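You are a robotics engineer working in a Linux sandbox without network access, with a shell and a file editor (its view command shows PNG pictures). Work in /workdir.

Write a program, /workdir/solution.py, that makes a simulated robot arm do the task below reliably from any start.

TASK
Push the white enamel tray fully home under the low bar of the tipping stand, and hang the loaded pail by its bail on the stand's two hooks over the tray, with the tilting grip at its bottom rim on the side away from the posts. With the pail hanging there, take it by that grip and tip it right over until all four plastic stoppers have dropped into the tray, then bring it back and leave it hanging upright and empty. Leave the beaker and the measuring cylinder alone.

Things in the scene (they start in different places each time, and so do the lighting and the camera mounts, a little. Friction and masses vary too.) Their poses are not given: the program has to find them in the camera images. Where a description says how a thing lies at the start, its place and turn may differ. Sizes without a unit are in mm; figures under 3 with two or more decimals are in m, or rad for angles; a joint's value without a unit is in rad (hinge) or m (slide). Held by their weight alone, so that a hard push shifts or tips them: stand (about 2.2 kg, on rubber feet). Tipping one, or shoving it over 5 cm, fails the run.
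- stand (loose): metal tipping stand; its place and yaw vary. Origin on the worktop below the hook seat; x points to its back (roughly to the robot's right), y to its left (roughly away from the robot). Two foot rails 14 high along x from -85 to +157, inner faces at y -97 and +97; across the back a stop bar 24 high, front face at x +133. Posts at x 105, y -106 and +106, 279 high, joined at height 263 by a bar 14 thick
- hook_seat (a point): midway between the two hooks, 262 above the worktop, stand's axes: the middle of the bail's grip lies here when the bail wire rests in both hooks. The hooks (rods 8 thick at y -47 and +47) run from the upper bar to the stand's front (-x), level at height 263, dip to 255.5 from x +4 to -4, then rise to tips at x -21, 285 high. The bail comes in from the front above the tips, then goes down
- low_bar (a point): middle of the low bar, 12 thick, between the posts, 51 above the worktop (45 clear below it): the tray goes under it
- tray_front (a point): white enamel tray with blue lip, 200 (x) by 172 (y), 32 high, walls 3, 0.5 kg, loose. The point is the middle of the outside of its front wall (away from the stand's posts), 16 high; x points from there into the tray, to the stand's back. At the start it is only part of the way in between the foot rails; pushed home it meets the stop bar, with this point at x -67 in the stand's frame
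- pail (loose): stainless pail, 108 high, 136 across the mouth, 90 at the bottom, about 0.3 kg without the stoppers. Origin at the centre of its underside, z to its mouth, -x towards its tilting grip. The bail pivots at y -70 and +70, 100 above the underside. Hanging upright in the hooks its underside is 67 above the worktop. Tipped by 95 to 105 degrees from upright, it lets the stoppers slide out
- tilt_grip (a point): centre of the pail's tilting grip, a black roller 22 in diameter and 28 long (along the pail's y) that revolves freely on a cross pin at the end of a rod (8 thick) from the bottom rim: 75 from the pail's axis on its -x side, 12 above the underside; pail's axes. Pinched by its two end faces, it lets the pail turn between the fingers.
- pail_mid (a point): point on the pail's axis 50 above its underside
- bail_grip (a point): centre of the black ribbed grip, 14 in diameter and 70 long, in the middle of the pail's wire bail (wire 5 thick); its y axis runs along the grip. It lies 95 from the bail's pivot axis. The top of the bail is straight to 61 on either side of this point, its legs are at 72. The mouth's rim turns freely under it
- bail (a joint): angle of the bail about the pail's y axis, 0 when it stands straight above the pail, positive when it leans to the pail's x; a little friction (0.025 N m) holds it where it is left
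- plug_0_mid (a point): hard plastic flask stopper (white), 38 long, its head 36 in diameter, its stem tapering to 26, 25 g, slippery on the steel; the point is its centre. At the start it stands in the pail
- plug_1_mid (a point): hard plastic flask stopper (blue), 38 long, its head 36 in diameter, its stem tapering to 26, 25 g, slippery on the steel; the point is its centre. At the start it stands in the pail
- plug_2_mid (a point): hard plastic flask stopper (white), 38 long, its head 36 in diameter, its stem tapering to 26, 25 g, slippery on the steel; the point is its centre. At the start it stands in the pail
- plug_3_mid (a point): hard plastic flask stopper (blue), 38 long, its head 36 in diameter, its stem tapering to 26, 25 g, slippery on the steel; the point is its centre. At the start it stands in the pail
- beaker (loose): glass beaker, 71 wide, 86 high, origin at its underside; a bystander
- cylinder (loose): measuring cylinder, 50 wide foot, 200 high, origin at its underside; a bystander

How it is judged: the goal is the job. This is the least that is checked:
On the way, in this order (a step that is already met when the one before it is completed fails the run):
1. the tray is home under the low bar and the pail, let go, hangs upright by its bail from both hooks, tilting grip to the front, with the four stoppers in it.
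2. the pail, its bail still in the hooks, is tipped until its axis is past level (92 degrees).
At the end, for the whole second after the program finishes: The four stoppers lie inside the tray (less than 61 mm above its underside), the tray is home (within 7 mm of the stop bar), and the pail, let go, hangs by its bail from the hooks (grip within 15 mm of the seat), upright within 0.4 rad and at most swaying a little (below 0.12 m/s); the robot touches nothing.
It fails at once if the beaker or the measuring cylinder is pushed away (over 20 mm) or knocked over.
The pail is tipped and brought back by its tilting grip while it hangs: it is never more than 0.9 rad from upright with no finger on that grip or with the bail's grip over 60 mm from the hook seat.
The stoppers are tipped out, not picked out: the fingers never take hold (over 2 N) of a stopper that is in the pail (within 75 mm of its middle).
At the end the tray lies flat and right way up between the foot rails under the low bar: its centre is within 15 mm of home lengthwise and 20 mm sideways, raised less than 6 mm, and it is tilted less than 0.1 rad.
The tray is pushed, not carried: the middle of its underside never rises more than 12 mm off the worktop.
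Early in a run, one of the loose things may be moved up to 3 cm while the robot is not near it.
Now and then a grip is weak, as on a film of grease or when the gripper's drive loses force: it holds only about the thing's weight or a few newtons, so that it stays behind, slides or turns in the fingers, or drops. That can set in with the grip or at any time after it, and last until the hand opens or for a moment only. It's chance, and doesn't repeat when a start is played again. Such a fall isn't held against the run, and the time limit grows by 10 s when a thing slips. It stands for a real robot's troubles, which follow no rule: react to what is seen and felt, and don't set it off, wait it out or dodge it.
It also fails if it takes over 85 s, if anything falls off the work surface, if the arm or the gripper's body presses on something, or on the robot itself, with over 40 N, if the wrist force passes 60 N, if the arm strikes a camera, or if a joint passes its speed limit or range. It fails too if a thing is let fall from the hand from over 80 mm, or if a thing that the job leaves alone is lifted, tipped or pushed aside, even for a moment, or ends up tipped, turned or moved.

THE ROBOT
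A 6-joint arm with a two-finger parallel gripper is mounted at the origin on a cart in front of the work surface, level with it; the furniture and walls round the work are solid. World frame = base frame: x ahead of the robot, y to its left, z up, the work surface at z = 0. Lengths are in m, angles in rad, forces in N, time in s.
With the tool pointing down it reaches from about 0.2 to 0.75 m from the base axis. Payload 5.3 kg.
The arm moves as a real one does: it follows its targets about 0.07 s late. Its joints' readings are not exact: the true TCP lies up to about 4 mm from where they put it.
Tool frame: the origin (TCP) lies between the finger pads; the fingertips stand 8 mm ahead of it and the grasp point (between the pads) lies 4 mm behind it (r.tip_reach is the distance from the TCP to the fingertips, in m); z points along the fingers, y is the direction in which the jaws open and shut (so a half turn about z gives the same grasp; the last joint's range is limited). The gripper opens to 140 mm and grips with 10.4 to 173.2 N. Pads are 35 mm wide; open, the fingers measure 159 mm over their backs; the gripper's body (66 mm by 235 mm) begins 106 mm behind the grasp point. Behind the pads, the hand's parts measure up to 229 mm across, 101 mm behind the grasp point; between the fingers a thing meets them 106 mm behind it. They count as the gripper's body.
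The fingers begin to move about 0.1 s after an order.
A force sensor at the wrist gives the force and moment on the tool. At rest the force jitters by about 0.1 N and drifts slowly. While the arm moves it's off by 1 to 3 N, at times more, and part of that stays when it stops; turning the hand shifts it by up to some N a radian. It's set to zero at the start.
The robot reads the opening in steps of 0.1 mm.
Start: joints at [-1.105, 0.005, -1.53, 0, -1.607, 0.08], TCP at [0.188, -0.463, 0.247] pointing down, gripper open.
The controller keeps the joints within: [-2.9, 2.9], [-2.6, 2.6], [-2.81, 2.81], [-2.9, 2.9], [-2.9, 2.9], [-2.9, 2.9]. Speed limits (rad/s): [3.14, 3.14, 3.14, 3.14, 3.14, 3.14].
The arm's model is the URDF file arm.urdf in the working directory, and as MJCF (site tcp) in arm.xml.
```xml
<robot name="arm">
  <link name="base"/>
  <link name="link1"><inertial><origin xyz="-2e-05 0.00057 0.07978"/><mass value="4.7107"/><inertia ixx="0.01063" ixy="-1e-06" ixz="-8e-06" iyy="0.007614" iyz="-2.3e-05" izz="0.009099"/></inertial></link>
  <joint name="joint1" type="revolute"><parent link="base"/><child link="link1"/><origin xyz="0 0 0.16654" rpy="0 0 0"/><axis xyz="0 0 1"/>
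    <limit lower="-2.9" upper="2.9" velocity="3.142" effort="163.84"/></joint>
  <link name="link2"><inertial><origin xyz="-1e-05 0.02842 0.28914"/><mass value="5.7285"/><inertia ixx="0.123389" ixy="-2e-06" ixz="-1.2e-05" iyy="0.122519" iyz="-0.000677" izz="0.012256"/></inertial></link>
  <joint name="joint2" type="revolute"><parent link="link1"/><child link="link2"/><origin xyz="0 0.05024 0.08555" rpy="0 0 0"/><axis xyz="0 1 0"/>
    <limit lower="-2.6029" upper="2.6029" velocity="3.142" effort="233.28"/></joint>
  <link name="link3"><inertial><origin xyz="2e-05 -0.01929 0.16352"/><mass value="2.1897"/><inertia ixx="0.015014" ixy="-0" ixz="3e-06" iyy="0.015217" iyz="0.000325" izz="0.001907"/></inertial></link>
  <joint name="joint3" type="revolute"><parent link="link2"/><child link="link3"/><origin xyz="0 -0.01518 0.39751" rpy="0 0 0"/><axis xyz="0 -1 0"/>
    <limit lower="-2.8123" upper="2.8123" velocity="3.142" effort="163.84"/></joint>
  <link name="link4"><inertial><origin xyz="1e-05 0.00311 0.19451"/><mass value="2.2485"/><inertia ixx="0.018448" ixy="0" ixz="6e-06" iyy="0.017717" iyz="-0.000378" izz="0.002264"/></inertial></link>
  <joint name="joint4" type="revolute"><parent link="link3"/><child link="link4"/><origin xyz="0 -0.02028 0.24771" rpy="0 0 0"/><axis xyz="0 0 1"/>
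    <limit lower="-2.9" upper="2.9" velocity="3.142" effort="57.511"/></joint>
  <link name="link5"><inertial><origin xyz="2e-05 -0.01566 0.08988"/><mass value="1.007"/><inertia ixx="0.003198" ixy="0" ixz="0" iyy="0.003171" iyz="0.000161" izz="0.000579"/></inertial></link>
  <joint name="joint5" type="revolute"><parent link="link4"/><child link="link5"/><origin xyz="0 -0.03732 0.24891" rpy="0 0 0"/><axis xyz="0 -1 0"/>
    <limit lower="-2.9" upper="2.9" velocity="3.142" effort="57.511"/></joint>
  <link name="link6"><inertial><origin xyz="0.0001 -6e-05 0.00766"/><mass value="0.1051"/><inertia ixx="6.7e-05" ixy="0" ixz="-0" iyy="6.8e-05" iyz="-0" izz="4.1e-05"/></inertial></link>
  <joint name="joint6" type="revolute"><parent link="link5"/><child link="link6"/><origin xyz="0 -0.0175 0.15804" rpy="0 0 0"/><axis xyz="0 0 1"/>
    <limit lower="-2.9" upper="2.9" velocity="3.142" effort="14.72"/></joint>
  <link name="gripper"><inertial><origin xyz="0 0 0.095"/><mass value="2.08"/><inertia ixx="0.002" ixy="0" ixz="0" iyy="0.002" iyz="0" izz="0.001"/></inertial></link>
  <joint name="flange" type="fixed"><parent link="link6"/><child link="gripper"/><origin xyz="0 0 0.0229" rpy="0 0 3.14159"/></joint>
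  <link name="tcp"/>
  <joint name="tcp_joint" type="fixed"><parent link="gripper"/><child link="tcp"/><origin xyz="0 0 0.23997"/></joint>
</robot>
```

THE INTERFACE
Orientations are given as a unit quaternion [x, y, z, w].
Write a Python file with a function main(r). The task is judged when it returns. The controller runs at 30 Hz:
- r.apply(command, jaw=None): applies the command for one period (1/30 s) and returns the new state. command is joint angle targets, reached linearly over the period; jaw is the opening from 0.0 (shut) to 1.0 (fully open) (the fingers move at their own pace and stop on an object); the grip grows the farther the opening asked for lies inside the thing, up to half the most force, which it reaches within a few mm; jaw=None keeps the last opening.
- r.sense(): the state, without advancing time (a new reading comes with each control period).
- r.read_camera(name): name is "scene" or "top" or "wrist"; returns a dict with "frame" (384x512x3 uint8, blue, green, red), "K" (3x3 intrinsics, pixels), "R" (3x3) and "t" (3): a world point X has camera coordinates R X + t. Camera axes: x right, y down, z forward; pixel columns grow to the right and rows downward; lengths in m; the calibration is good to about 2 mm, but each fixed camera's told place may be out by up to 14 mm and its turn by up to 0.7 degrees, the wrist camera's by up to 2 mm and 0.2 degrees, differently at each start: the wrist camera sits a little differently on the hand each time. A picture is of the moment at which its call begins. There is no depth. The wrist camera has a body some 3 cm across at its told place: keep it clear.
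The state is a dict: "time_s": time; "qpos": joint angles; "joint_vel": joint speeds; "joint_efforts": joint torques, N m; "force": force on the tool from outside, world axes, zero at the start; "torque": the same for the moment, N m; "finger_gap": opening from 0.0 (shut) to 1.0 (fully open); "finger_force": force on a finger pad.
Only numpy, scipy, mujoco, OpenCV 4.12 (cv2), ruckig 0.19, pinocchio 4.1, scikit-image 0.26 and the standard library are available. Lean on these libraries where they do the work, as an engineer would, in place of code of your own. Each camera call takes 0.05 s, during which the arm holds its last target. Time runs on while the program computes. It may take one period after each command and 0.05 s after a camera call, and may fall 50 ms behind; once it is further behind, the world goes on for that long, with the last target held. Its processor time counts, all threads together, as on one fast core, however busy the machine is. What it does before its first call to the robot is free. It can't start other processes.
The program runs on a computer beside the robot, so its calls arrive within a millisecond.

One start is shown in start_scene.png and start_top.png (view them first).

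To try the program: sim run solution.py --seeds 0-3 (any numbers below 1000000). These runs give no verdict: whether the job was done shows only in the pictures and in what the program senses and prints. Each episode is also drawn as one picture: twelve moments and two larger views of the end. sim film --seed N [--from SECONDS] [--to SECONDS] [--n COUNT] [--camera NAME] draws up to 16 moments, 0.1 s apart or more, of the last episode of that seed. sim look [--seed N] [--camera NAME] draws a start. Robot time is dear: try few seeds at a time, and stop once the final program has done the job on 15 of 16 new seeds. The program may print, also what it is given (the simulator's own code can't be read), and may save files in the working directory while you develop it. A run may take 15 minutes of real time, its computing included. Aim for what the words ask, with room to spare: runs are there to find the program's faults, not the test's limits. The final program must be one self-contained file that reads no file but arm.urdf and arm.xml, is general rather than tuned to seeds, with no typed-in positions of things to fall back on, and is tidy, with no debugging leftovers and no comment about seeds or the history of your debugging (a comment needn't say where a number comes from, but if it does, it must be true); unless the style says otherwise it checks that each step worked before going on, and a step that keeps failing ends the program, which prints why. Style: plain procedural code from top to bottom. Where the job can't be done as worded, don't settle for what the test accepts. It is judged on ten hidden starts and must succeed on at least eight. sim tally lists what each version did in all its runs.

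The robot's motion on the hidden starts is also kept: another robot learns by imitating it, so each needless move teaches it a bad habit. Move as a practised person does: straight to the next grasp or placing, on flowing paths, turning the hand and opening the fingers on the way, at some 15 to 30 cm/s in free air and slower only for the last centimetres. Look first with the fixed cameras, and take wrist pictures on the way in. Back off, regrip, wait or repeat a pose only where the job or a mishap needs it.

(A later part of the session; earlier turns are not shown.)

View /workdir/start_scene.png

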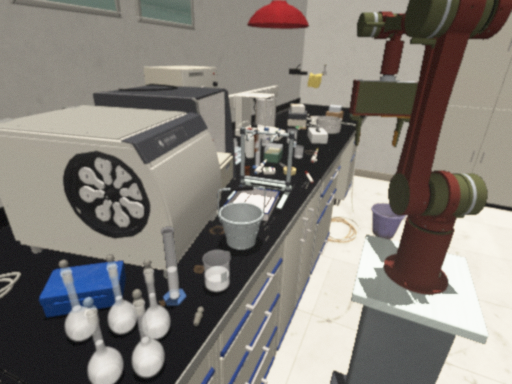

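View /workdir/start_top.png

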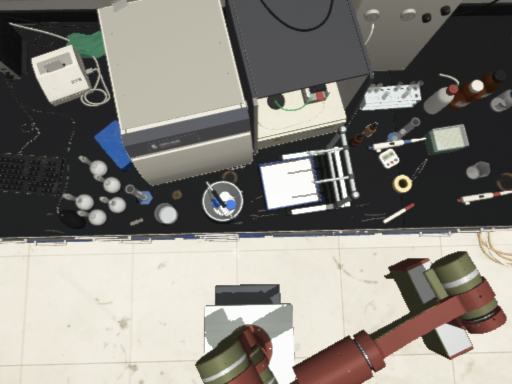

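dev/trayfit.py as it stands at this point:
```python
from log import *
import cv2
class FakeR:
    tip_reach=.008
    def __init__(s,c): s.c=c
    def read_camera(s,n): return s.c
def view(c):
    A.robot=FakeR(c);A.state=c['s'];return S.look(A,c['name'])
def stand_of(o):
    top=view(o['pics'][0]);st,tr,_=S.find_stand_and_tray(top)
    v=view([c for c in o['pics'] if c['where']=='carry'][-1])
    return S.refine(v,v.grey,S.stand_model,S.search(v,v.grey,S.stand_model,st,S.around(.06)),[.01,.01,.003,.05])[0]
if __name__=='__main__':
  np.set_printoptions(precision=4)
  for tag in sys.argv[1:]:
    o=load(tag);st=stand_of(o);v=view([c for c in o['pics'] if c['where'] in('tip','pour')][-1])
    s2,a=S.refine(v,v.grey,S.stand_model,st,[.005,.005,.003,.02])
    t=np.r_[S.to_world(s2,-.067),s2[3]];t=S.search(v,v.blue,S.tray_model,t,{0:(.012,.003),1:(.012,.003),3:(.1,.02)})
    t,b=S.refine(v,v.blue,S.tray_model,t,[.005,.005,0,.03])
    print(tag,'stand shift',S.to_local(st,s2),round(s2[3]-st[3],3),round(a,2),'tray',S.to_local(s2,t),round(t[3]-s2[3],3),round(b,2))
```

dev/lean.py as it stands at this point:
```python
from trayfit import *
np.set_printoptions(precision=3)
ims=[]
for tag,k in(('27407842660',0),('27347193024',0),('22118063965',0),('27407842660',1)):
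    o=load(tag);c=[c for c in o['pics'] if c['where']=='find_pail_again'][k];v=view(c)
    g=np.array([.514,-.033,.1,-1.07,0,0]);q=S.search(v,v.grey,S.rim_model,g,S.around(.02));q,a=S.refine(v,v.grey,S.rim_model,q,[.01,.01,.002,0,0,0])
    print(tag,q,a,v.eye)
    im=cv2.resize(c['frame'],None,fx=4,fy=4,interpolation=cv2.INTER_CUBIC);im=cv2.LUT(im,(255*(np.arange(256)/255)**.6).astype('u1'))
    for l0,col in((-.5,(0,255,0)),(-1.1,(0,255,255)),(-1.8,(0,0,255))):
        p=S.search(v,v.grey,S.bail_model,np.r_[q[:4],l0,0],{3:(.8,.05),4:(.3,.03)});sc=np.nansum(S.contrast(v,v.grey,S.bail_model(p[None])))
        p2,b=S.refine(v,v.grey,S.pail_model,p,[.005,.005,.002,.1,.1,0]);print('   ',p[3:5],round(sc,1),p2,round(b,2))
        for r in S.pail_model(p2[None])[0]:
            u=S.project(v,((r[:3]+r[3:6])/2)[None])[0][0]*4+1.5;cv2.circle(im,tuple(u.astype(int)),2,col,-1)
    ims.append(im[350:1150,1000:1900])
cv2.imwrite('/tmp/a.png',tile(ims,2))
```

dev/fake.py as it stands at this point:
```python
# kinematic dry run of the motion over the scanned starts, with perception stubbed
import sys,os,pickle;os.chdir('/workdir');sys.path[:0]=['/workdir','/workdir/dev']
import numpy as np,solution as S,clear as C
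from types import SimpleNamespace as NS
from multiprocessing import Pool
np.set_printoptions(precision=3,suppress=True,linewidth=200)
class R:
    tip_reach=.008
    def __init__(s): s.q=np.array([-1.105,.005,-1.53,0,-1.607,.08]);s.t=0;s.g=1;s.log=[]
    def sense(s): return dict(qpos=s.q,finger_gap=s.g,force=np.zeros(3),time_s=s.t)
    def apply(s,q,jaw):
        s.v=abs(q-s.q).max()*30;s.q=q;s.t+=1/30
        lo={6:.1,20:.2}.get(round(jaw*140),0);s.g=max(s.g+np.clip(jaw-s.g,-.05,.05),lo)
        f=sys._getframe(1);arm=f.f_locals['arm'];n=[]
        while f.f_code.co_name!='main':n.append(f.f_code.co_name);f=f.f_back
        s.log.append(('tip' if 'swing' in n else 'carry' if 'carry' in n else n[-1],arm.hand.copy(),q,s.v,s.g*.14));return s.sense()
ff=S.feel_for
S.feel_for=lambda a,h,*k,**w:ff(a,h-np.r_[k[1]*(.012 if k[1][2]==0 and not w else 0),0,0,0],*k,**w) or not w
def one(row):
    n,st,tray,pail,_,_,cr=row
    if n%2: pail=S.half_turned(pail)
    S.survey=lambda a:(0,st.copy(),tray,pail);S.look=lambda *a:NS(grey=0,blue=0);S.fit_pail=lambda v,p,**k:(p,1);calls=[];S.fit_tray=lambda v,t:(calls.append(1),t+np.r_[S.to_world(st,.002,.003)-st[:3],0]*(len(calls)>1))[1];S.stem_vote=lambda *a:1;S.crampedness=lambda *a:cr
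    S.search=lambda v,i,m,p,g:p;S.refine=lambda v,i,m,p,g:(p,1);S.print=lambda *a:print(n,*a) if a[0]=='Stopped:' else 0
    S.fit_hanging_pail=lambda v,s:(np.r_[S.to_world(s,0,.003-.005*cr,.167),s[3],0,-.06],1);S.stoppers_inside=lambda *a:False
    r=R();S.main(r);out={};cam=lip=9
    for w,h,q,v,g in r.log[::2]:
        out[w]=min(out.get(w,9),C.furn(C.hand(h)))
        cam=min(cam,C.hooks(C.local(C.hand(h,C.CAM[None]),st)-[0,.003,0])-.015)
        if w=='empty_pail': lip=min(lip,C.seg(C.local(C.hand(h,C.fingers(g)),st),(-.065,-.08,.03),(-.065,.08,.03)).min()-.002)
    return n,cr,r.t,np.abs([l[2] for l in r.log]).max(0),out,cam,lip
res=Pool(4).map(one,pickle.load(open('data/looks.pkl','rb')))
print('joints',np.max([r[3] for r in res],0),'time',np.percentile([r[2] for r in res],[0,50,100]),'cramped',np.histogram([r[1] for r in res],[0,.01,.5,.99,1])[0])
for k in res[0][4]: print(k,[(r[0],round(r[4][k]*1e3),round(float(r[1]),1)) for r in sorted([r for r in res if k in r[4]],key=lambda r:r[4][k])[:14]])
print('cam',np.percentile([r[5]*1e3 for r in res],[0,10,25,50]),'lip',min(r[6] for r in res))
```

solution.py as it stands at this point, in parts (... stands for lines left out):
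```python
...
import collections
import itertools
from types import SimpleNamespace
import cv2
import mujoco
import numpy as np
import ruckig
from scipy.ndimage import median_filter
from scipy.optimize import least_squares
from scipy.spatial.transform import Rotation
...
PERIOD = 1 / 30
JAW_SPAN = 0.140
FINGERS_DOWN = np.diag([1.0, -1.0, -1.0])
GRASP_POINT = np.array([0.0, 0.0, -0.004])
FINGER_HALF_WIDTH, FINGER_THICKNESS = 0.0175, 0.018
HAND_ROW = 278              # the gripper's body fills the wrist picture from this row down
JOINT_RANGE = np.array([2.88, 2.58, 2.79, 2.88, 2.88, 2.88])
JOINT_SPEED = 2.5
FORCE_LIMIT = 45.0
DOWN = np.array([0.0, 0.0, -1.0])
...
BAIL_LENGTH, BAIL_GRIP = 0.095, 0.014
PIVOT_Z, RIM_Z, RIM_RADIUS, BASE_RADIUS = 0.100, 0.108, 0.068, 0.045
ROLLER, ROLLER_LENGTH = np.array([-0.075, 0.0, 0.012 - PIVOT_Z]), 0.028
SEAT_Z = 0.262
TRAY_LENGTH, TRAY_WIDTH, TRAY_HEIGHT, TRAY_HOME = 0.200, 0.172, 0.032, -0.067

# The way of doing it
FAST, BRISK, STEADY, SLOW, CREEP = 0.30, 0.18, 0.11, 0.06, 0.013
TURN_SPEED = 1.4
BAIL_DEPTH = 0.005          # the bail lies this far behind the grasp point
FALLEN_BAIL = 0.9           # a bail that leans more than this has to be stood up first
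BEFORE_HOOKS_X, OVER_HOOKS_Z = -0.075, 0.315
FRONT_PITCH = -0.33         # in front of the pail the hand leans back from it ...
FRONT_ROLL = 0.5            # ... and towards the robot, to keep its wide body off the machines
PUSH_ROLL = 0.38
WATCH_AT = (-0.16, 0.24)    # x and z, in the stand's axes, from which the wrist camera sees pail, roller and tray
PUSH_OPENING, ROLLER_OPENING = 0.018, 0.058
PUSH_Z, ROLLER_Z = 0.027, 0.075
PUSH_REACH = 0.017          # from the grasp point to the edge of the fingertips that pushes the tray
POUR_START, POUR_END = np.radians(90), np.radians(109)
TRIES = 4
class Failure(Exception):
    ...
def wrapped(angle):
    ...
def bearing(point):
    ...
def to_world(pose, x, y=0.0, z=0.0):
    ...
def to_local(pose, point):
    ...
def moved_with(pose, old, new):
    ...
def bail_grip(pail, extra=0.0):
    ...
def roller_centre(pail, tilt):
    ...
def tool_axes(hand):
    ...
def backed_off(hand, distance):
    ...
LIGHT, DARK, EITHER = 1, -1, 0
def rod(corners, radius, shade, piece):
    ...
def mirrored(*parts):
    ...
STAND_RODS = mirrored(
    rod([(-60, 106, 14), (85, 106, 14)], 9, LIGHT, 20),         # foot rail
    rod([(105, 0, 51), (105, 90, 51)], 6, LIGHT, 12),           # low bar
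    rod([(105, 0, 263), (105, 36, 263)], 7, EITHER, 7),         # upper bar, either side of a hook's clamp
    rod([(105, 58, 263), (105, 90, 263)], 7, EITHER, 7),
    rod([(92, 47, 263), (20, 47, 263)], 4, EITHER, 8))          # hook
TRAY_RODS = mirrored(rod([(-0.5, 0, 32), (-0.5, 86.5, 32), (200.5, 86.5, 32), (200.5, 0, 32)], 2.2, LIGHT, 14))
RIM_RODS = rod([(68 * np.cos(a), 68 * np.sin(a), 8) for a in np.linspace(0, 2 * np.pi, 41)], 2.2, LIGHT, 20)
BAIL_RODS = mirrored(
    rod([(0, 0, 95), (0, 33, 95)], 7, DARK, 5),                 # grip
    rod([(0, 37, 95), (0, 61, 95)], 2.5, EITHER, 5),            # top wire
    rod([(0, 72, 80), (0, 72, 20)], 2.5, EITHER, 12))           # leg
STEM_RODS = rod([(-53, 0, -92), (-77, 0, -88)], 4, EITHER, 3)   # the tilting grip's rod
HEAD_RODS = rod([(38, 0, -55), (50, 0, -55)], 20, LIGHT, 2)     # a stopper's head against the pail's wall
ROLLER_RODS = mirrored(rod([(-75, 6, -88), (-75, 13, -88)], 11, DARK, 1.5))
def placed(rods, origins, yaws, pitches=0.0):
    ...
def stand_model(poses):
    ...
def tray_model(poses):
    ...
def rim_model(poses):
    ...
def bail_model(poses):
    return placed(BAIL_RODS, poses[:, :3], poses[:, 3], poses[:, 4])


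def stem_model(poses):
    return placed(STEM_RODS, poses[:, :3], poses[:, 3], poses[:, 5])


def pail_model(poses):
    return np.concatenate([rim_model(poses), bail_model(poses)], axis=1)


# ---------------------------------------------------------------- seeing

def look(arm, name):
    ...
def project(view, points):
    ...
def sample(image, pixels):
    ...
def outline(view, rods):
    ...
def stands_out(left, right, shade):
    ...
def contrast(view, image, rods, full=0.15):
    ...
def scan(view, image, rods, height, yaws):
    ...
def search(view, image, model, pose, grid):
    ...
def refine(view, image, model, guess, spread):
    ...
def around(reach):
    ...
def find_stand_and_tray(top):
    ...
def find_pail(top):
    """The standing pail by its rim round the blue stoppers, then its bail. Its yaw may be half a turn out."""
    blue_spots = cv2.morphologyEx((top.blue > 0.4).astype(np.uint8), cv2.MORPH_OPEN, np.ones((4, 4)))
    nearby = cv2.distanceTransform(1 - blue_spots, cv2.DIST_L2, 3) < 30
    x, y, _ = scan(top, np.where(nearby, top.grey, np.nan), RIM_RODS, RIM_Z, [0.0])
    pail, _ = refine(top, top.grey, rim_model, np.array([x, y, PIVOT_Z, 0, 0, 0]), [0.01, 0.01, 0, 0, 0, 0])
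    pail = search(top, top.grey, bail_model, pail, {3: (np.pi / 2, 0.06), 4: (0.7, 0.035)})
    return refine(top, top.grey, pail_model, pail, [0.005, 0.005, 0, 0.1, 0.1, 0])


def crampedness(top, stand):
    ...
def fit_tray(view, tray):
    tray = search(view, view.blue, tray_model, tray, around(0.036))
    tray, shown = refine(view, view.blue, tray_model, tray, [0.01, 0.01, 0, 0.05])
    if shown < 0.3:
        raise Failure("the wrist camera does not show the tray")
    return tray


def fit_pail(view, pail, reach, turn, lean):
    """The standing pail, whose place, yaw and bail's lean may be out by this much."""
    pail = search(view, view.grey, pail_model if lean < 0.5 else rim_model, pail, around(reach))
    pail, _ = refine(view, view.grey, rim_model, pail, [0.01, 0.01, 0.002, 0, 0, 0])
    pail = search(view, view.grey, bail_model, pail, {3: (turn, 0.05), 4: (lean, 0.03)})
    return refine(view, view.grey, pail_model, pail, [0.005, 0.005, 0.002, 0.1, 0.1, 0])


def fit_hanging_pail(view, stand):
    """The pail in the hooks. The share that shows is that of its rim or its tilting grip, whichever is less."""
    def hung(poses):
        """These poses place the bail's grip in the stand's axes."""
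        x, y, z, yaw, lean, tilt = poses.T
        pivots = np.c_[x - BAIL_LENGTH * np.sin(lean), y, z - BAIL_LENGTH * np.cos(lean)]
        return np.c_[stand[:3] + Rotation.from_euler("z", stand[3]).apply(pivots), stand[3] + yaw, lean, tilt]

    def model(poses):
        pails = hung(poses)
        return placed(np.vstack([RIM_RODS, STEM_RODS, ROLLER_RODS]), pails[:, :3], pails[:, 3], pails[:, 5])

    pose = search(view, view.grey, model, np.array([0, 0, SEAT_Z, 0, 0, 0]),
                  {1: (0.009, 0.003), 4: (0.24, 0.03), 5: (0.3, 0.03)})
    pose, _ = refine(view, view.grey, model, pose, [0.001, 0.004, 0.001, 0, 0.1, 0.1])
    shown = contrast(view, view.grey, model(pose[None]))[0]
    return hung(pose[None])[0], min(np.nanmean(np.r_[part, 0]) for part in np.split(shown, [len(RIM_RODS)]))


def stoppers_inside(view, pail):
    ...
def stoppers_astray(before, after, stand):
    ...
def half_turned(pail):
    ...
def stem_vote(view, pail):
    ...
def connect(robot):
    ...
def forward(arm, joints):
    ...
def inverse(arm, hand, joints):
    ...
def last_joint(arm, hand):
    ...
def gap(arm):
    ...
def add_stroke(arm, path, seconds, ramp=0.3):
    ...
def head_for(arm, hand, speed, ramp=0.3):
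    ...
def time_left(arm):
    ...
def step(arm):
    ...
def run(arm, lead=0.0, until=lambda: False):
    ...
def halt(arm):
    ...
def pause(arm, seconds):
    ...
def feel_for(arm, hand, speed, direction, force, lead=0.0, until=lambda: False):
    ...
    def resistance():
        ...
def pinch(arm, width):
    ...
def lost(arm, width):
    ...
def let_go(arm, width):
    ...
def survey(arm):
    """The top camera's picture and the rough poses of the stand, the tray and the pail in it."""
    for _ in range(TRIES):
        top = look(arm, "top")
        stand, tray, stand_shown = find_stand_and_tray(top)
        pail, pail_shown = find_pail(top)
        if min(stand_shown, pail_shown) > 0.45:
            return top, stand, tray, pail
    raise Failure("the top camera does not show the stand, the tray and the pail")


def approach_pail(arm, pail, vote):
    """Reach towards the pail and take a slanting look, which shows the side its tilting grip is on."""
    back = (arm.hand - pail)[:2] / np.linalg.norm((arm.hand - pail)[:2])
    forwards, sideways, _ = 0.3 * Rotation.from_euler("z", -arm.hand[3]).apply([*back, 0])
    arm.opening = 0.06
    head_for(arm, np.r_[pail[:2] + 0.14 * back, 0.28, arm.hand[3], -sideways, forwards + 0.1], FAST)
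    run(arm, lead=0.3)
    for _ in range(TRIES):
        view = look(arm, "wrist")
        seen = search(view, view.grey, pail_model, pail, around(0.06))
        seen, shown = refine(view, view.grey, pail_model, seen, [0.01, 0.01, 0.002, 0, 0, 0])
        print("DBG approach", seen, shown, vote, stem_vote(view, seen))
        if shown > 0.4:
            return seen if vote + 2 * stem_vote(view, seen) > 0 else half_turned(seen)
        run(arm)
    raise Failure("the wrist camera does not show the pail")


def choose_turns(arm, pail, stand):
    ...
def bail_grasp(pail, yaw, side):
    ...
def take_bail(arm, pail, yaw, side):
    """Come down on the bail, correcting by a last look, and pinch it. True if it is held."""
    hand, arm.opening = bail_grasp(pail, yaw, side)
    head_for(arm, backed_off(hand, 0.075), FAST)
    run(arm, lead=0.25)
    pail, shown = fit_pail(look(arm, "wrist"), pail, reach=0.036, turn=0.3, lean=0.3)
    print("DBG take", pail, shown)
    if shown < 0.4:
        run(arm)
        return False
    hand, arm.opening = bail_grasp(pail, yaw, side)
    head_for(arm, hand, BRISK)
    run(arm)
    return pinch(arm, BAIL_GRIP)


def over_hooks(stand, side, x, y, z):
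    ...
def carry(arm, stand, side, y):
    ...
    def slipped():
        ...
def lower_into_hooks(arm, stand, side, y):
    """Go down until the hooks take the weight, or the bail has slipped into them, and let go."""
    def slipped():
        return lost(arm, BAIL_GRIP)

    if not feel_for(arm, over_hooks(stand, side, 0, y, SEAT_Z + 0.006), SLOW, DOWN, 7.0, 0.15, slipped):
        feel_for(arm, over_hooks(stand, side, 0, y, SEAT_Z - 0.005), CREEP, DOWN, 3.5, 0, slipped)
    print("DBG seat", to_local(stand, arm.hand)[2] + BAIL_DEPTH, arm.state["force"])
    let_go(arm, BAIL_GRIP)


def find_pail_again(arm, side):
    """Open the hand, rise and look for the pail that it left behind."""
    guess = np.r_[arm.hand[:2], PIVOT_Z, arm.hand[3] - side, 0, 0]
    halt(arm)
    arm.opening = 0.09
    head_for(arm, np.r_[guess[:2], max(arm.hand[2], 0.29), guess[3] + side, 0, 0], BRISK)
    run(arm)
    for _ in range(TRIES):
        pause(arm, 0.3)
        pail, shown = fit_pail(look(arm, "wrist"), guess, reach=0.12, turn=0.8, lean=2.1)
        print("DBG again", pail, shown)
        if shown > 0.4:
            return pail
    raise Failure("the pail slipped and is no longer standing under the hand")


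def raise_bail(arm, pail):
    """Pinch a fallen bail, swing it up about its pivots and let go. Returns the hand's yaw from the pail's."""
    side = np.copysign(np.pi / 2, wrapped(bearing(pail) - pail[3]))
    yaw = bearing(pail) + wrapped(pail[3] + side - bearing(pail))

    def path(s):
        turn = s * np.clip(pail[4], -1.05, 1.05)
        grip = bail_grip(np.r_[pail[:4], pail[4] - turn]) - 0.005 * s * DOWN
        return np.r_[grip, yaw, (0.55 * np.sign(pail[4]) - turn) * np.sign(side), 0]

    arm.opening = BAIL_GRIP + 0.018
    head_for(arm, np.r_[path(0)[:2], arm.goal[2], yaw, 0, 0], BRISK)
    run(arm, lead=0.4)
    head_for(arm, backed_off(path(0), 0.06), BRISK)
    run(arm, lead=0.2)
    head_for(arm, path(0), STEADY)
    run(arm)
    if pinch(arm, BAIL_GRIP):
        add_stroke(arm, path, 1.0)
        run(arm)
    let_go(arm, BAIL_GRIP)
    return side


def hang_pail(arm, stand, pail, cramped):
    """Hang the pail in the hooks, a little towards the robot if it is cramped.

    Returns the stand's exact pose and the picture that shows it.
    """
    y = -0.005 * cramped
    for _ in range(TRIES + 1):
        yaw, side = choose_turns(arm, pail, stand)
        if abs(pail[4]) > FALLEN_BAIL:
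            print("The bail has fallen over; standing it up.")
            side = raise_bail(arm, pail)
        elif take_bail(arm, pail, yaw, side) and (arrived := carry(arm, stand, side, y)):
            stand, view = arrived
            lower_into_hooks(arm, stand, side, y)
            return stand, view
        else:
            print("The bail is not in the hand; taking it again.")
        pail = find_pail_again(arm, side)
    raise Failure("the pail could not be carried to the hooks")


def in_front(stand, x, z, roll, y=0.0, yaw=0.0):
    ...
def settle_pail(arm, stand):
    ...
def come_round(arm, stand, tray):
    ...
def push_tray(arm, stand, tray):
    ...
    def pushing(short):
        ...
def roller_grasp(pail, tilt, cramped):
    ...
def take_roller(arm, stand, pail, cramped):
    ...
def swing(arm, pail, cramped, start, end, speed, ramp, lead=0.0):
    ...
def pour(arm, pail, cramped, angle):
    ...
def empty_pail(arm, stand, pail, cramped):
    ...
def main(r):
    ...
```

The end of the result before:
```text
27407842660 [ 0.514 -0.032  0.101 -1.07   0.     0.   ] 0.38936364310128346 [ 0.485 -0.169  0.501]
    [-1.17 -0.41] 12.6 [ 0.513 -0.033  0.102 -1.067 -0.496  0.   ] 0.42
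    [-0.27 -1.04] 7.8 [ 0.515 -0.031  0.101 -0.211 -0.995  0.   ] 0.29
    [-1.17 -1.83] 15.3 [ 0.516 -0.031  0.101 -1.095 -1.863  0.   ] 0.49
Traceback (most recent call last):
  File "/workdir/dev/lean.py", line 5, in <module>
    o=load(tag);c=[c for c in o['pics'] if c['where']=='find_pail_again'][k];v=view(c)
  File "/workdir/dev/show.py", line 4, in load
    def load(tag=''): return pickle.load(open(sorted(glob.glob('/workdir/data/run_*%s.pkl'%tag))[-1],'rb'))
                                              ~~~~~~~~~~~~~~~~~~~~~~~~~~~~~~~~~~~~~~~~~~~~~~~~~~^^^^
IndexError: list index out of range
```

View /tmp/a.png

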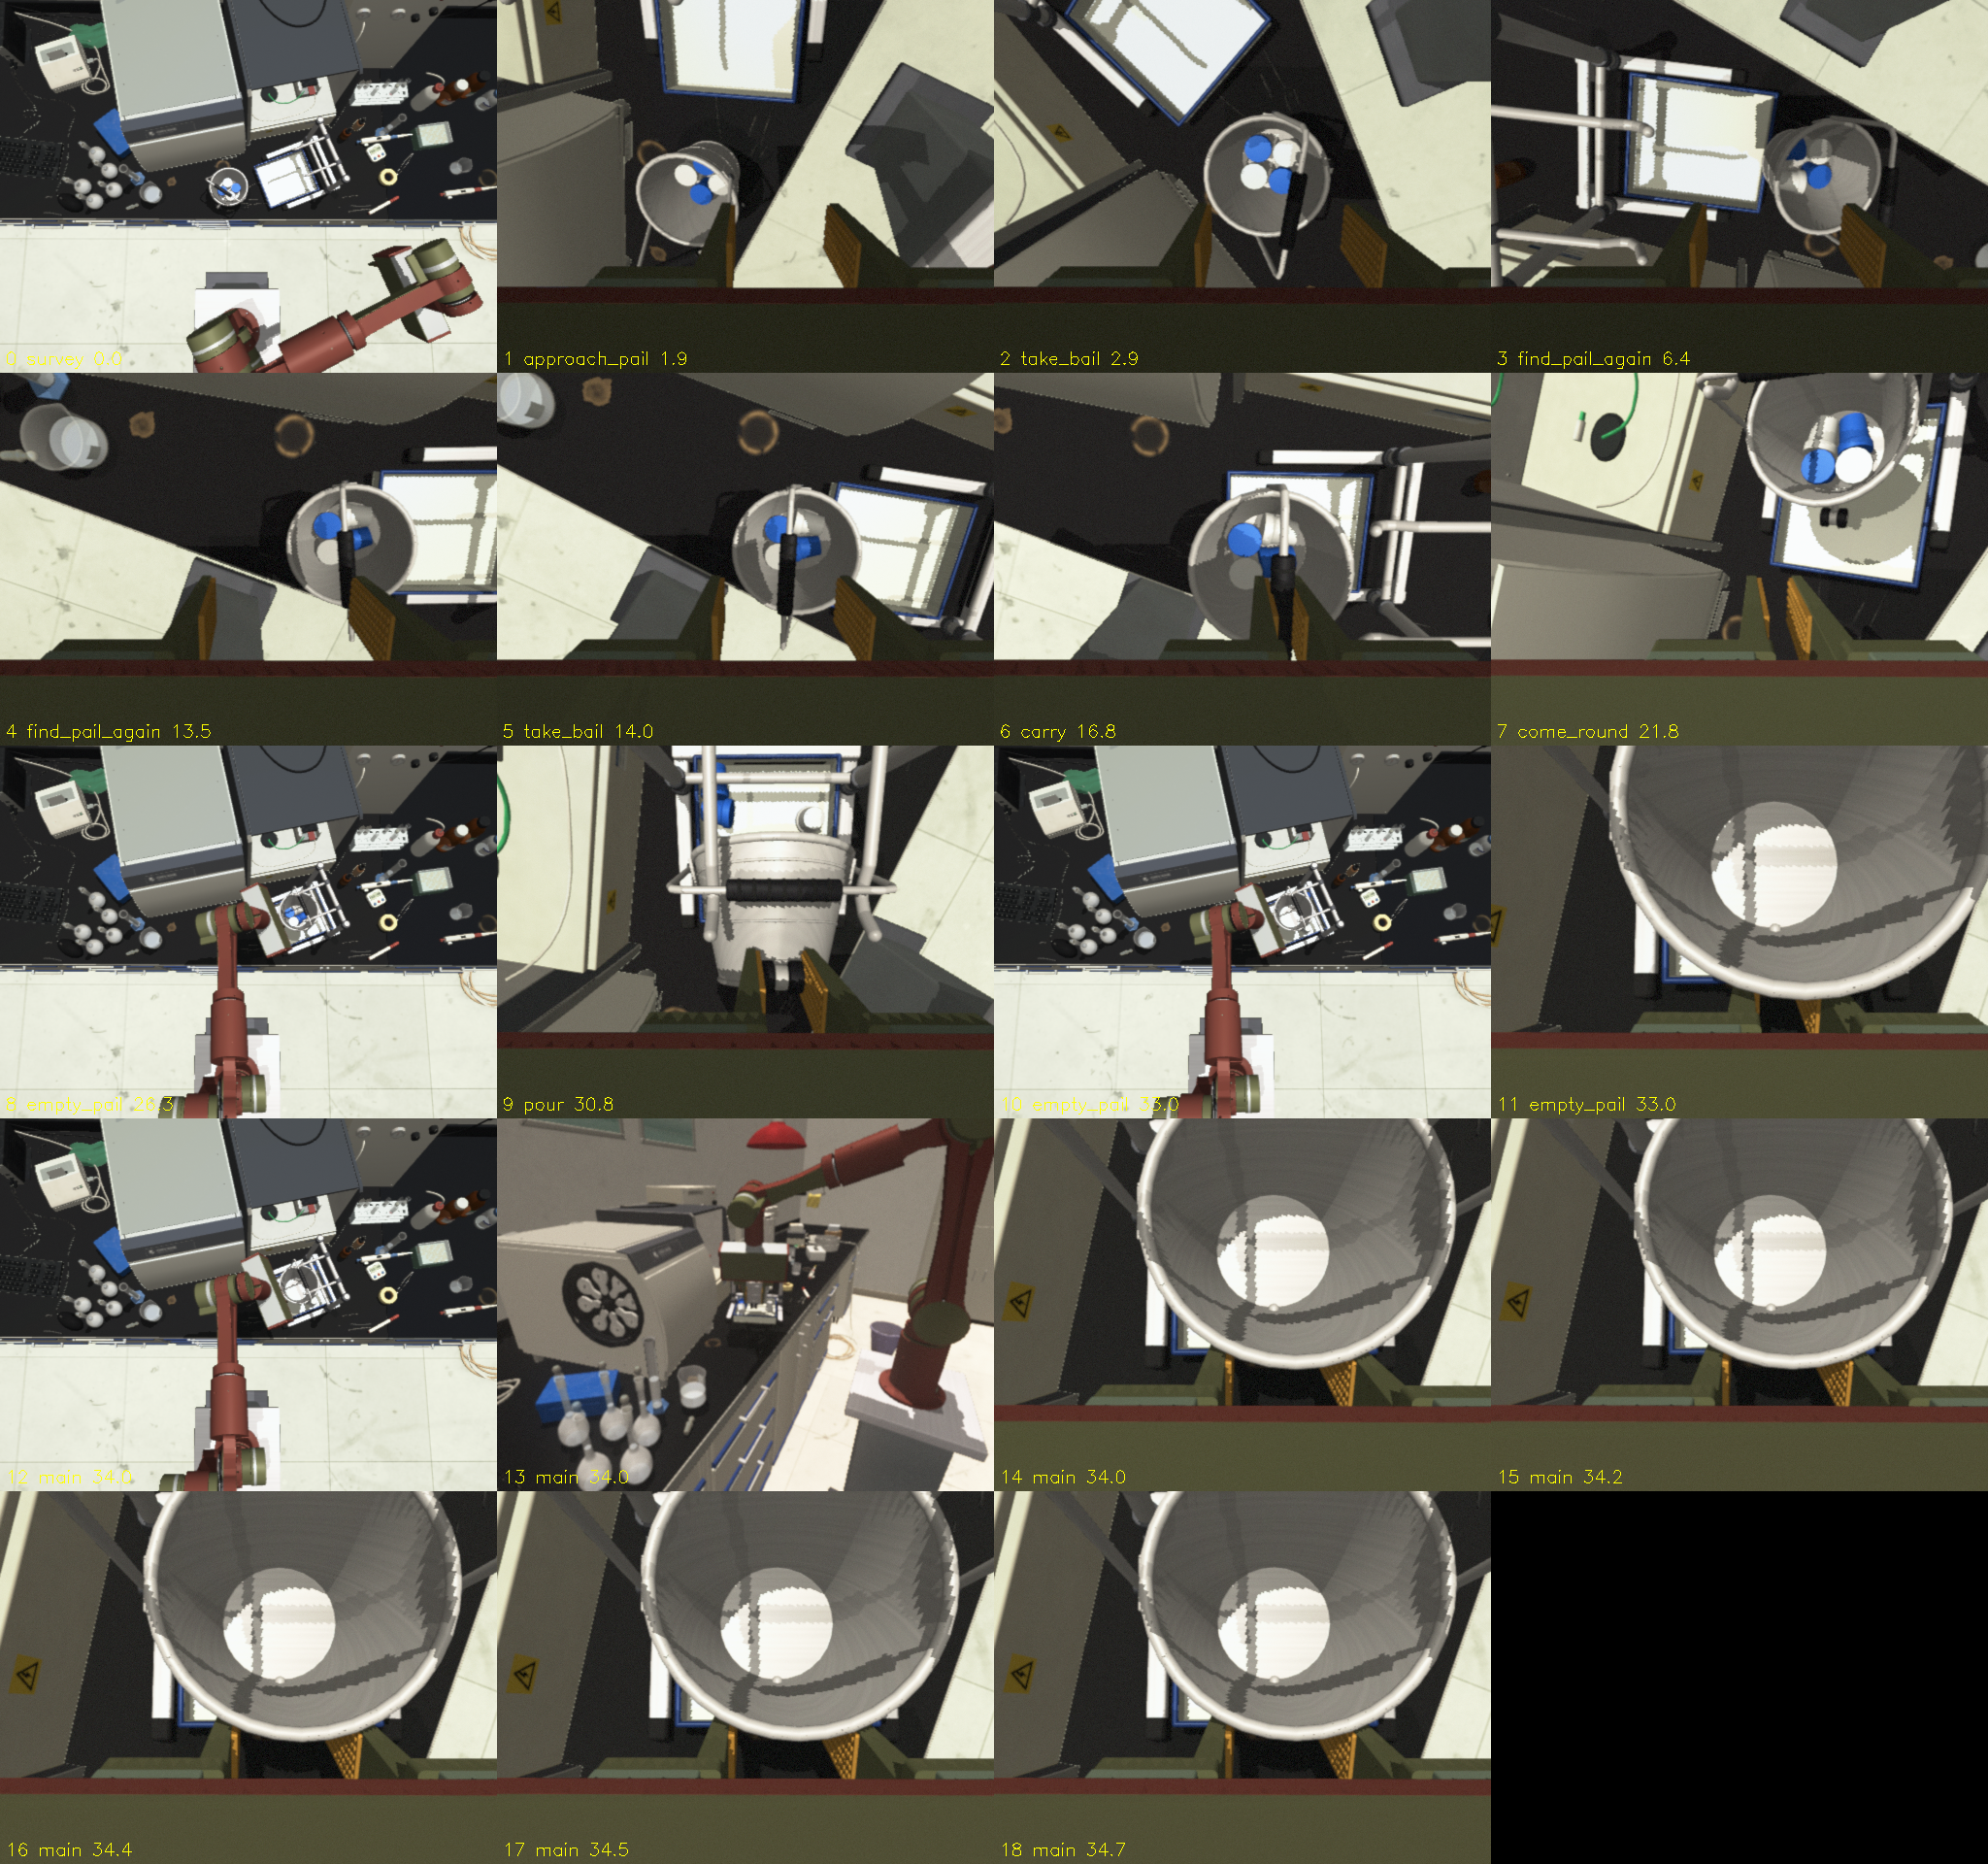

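```bash
cd /workdir/dev; sed -i "s/('27347193024',0),/('27132658767',0),/" lean.py; python3 lean.py && cp /tmp/a.png /tmp/b.png
```

View /tmp/b.png

```text
27407842660 [ 0.514 -0.032  0.101 -1.07   0.     0.   ] 0.38936364310128346 [ 0.485 -0.169  0.501]
    [-1.17 -0.41] 12.6 [ 0.513 -0.033  0.102 -1.067 -0.496  0.   ] 0.42
    [-0.27 -1.04] 7.8 [ 0.515 -0.031  0.101 -0.211 -0.995  0.   ] 0.29
    [-1.17 -1.83] 15.3 [ 0.516 -0.031  0.101 -1.095 -1.863  0.   ] 0.49
27132658767 [ 0.513 -0.032  0.101 -1.07   0.     0.   ] 0.39658688136509485 [ 0.485 -0.169  0.501]
    [-1.07 -0.41] 12.3 [ 0.514 -0.033  0.104 -1.104 -0.473  0.   ] 0.43
    [-0.37 -1.19] 7.5 [ 0.513 -0.033  0.102 -0.337 -1.182  0.   ] 0.29
    [-1.02 -1.89] 15.8 [ 0.515 -0.032  0.101 -0.992 -1.876  0.   ] 0.45
22118063965 [ 0.513 -0.033  0.102 -1.07   0.     0.   ] 0.39915643419538227 [ 0.485 -0.169  0.5  ]
    [-1.17 -0.41] 12.1 [ 0.515 -0.032  0.102 -1.181 -0.417  0.   ] 0.48
    [-0.42 -1.31] 7.6 [ 0.517 -0.032  0.113 -0.353 -1.312  0.   ] 0.33
    [-1.02 -1.89] 16.5 [ 0.514 -0.032  0.102 -1.057 -1.878  0.   ] 0.46
27407842660 [ 0.516 -0.034  0.108 -1.07   0.     0.   ] 0.4461338379803826 [0.552 0.106 0.484]
    [-0.97 -0.26] 12.2 [ 0.515 -0.034  0.108 -0.978 -0.25   0.   ] 0.54
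    [-1.72 -1.04] 8.9 [ 0.515 -0.034  0.108 -1.711 -1.094  0.   ] 0.29
    [-0.42 -2.1 ] 10.5 [ 0.515 -0.034  0.107 -0.403 -2.095  0.   ] 0.41
```

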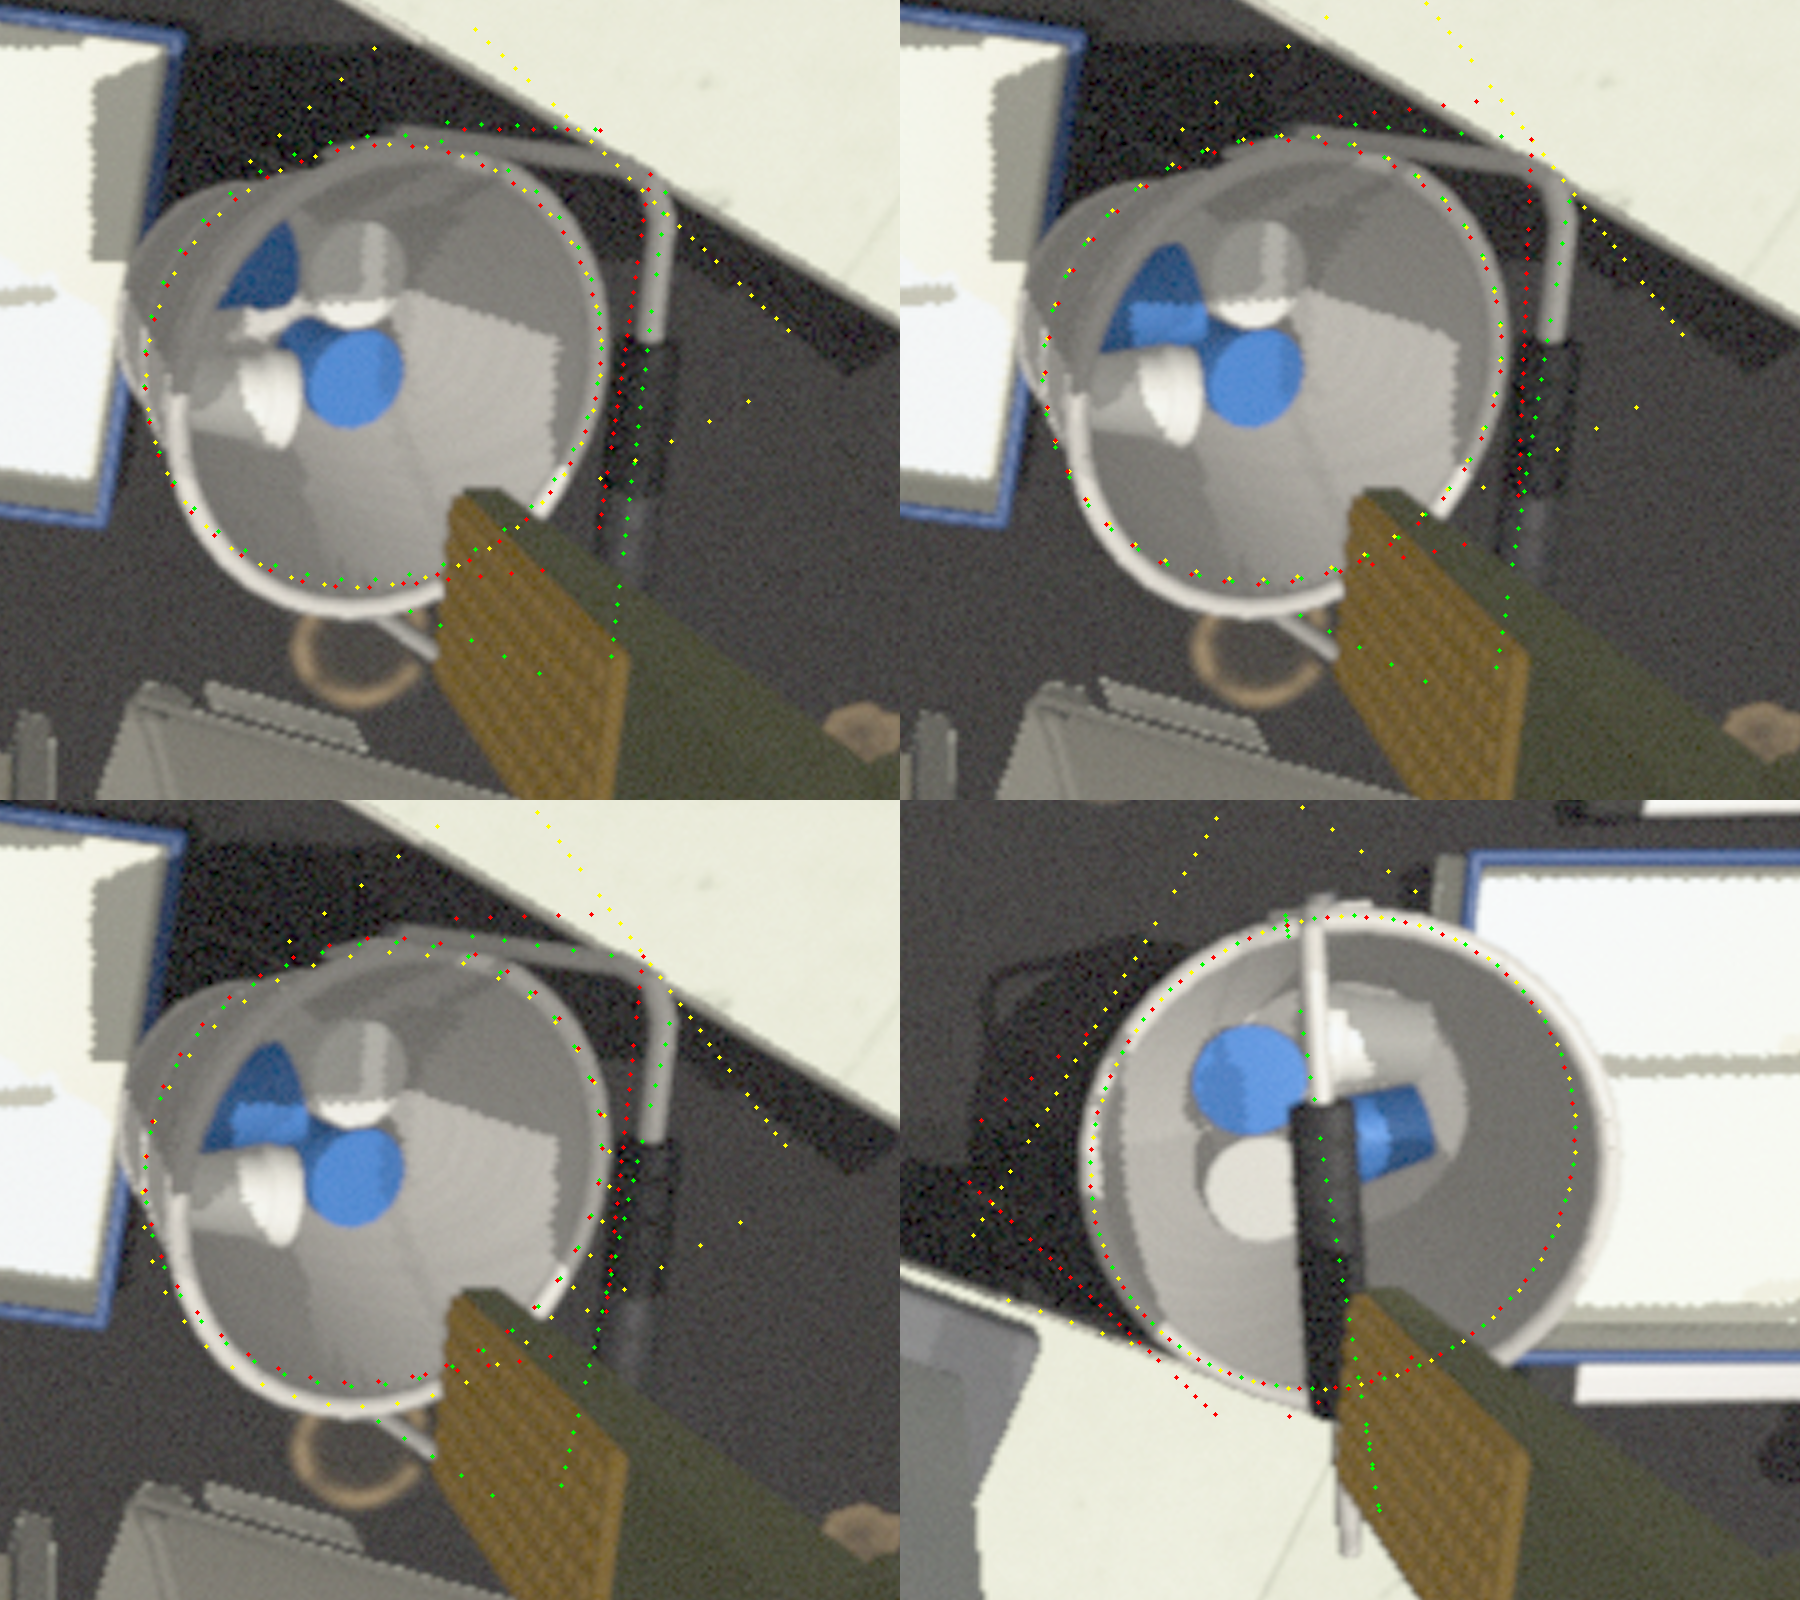

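```bash
cd /workdir && python3 - <<'E'
s=open('solution.py').read()
def rep(a,b):
    global s
    assert s.count(a)==1,(s.count(a),a)
    s=s.replace(a,b)
def between(a,b,new):
    global s
    i=s.index(a);j=s.index(b,i);s=s[:i]+new+s[j:]
rep("FALLEN_BAIL = 0.9           # a bail that leans more than this has to be stood up first\n","")
between("def raise_bail(","def hang_pail","")
between("def fit_pail(","def fit_hanging_pail",'''def fit_pail(view, pail, turn=0.3):
    """The standing pail near a rough pose, whose yaw and bail's lean may be out by `turn`."""
    pail = search(view, view.grey, pail_model if turn < 0.5 else rim_model, pail, around(0.036))
    pail, _ = refine(view, view.grey, rim_model, pail, [0.01, 0.01, 0.002, 0, 0, 0])
    pail = search(view, view.grey, bail_model, pail, {3: (turn, 0.05), 4: (turn, 0.03)})
    return refine(view, view.grey, pail_model, pail, [0.005, 0.005, 0.002, 0.1, 0.1, 0])


'''.replace(", turn=0.3","").replace("pail_model if turn < 0.5 else rim_model","pail_model").replace("(turn,","(0.3,").replace(", whose yaw and bail's lean may be out by `turn`","")+'''def fit_dropped_pail(view, pail):
    """The pail somewhere under the hand: on the worktop, or leaning on the tray's wall."""
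    pail = search(view, view.grey, rim_model, pail, around(0.12))
    pail = search(view, view.grey, rim_model, pail - np.r_[0.012 * DOWN, 0, 0, 0],
                  {**around(0.016), 2: (0.012, 0.006), 5: (0.45, 0.09)})
    pail, _ = refine(view, view.grey, rim_model, pail, [0.01, 0.01, 0.005, 0, 0, 0.1])
    pail = search(view, view.grey, bail_model, pail, {3: (0.8, 0.05), 4: (0.9, 0.03)})
    return refine(view, view.grey, pail_model, pail, [0.005, 0.005, 0.005, 0.1, 0.1, 0.1])


''')
rep(", reach=0.036, turn=0.3, lean=0.3)",")")
rep('fit_pail(look(arm, "wrist"), guess, reach=0.12, turn=0.8, lean=2.1)','fit_dropped_pail(look(arm, "wrist"), guess)')
between("    for _ in range(TRIES + 1):",'        pail = find_pail_again','''    for _ in range(TRIES):
        yaw, side = choose_turns(arm, pail, stand)
        arrived = take_bail(arm, pail, yaw, side) and carry(arm, stand, side, y)
        if arrived:
            stand, view = arrived
            lower_into_hooks(arm, stand, side, y)
            return stand, view
        print("The bail is not in the hand; taking it again.")
''')
rep("SEAT_Z - 0.005), CREEP","SEAT_Z - 0.009), CREEP")
open('solution.py','w').write(s)
E
cd dev; sed -i 's/lambda v,p,\*\*k:/lambda v,p:/' fake.py; cat > lean.py <<'E'
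from trayfit import *
np.set_printoptions(precision=3)
ims=[]
for tag,k in(('27407842660',0),('27132658767',0),('22118063965',0),('27407842660',1),('22068949359',0)):
    o=load(tag);c=[c for c in o['pics'] if c['where']=='find_pail_again'][k];v=view(c)
    p,R=S.forward(A,c['s']['qpos']);ang=S.Rotation.from_matrix(R@S.FINGERS_DOWN).as_euler('ZXY')
    g=np.r_[p[:2],.1,ang[0]+np.pi/2*(-1 if k else 1),0,0];p2,b=S.fit_dropped_pail(v,g);print(g,p2,b)
    if k: print('  take',S.fit_pail(view([c for c in o['pics'] if c['where']=='take_bail'][-1]),p2))
    im=cv2.resize(c['frame'],None,fx=2,fy=2,interpolation=cv2.INTER_CUBIC);im=cv2.LUT(im,(255*(np.arange(256)/255)**.6).astype('u1'))
    for r in S.pail_model(p2[None])[0]:
        u=S.project(v,((r[:3]+r[3:6])/2)[None])[0][0]*2+.5;cv2.circle(im,tuple(u.astype(int)),1,(0,0,255),-1)
    ims.append(im[100:600,350:950])
cv2.imwrite('/tmp/b.png',tile(ims,3))
E
python3 lean.py; cat /tmp/p3.txt
```

View /tmp/b.png

```text
[ 0.548 -0.107  0.1   -1.073  0.     0.   ] [ 0.516 -0.03   0.118 -1.2   -0.282 -0.273] 0.8207494295560397
[ 0.548 -0.107  0.1   -1.073  0.     0.   ] [ 0.515 -0.029  0.106 -1.765  0.692 -0.211] 0.35978427831677423
[ 0.548 -0.107  0.1   -1.072  0.     0.   ] [ 0.515 -0.03   0.11  -1.727  0.705 -0.224] 0.4035177921903306
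[ 0.481  0.053  0.1   -1.207  0.     0.   ] [ 0.515 -0.034  0.118 -0.975 -0.278 -0.317] 0.5209821319580078
  take (array([ 0.515, -0.034,  0.119, -1.074, -0.298, -0.317]), np.float64(0.6611074191420826))
[0.511 0.045 0.1   1.61  0.    0.   ] [ 0.509  0.045  0.1    1.614  0.022 -0.003] 0.8449130123608732
 | out  6.9 (s6 b1) left 0 x 49 bad 8 | out  2.0 (s2 b1) left 0 x 58 bad 12 (((90,1.2),(109,0.16)),0)
```

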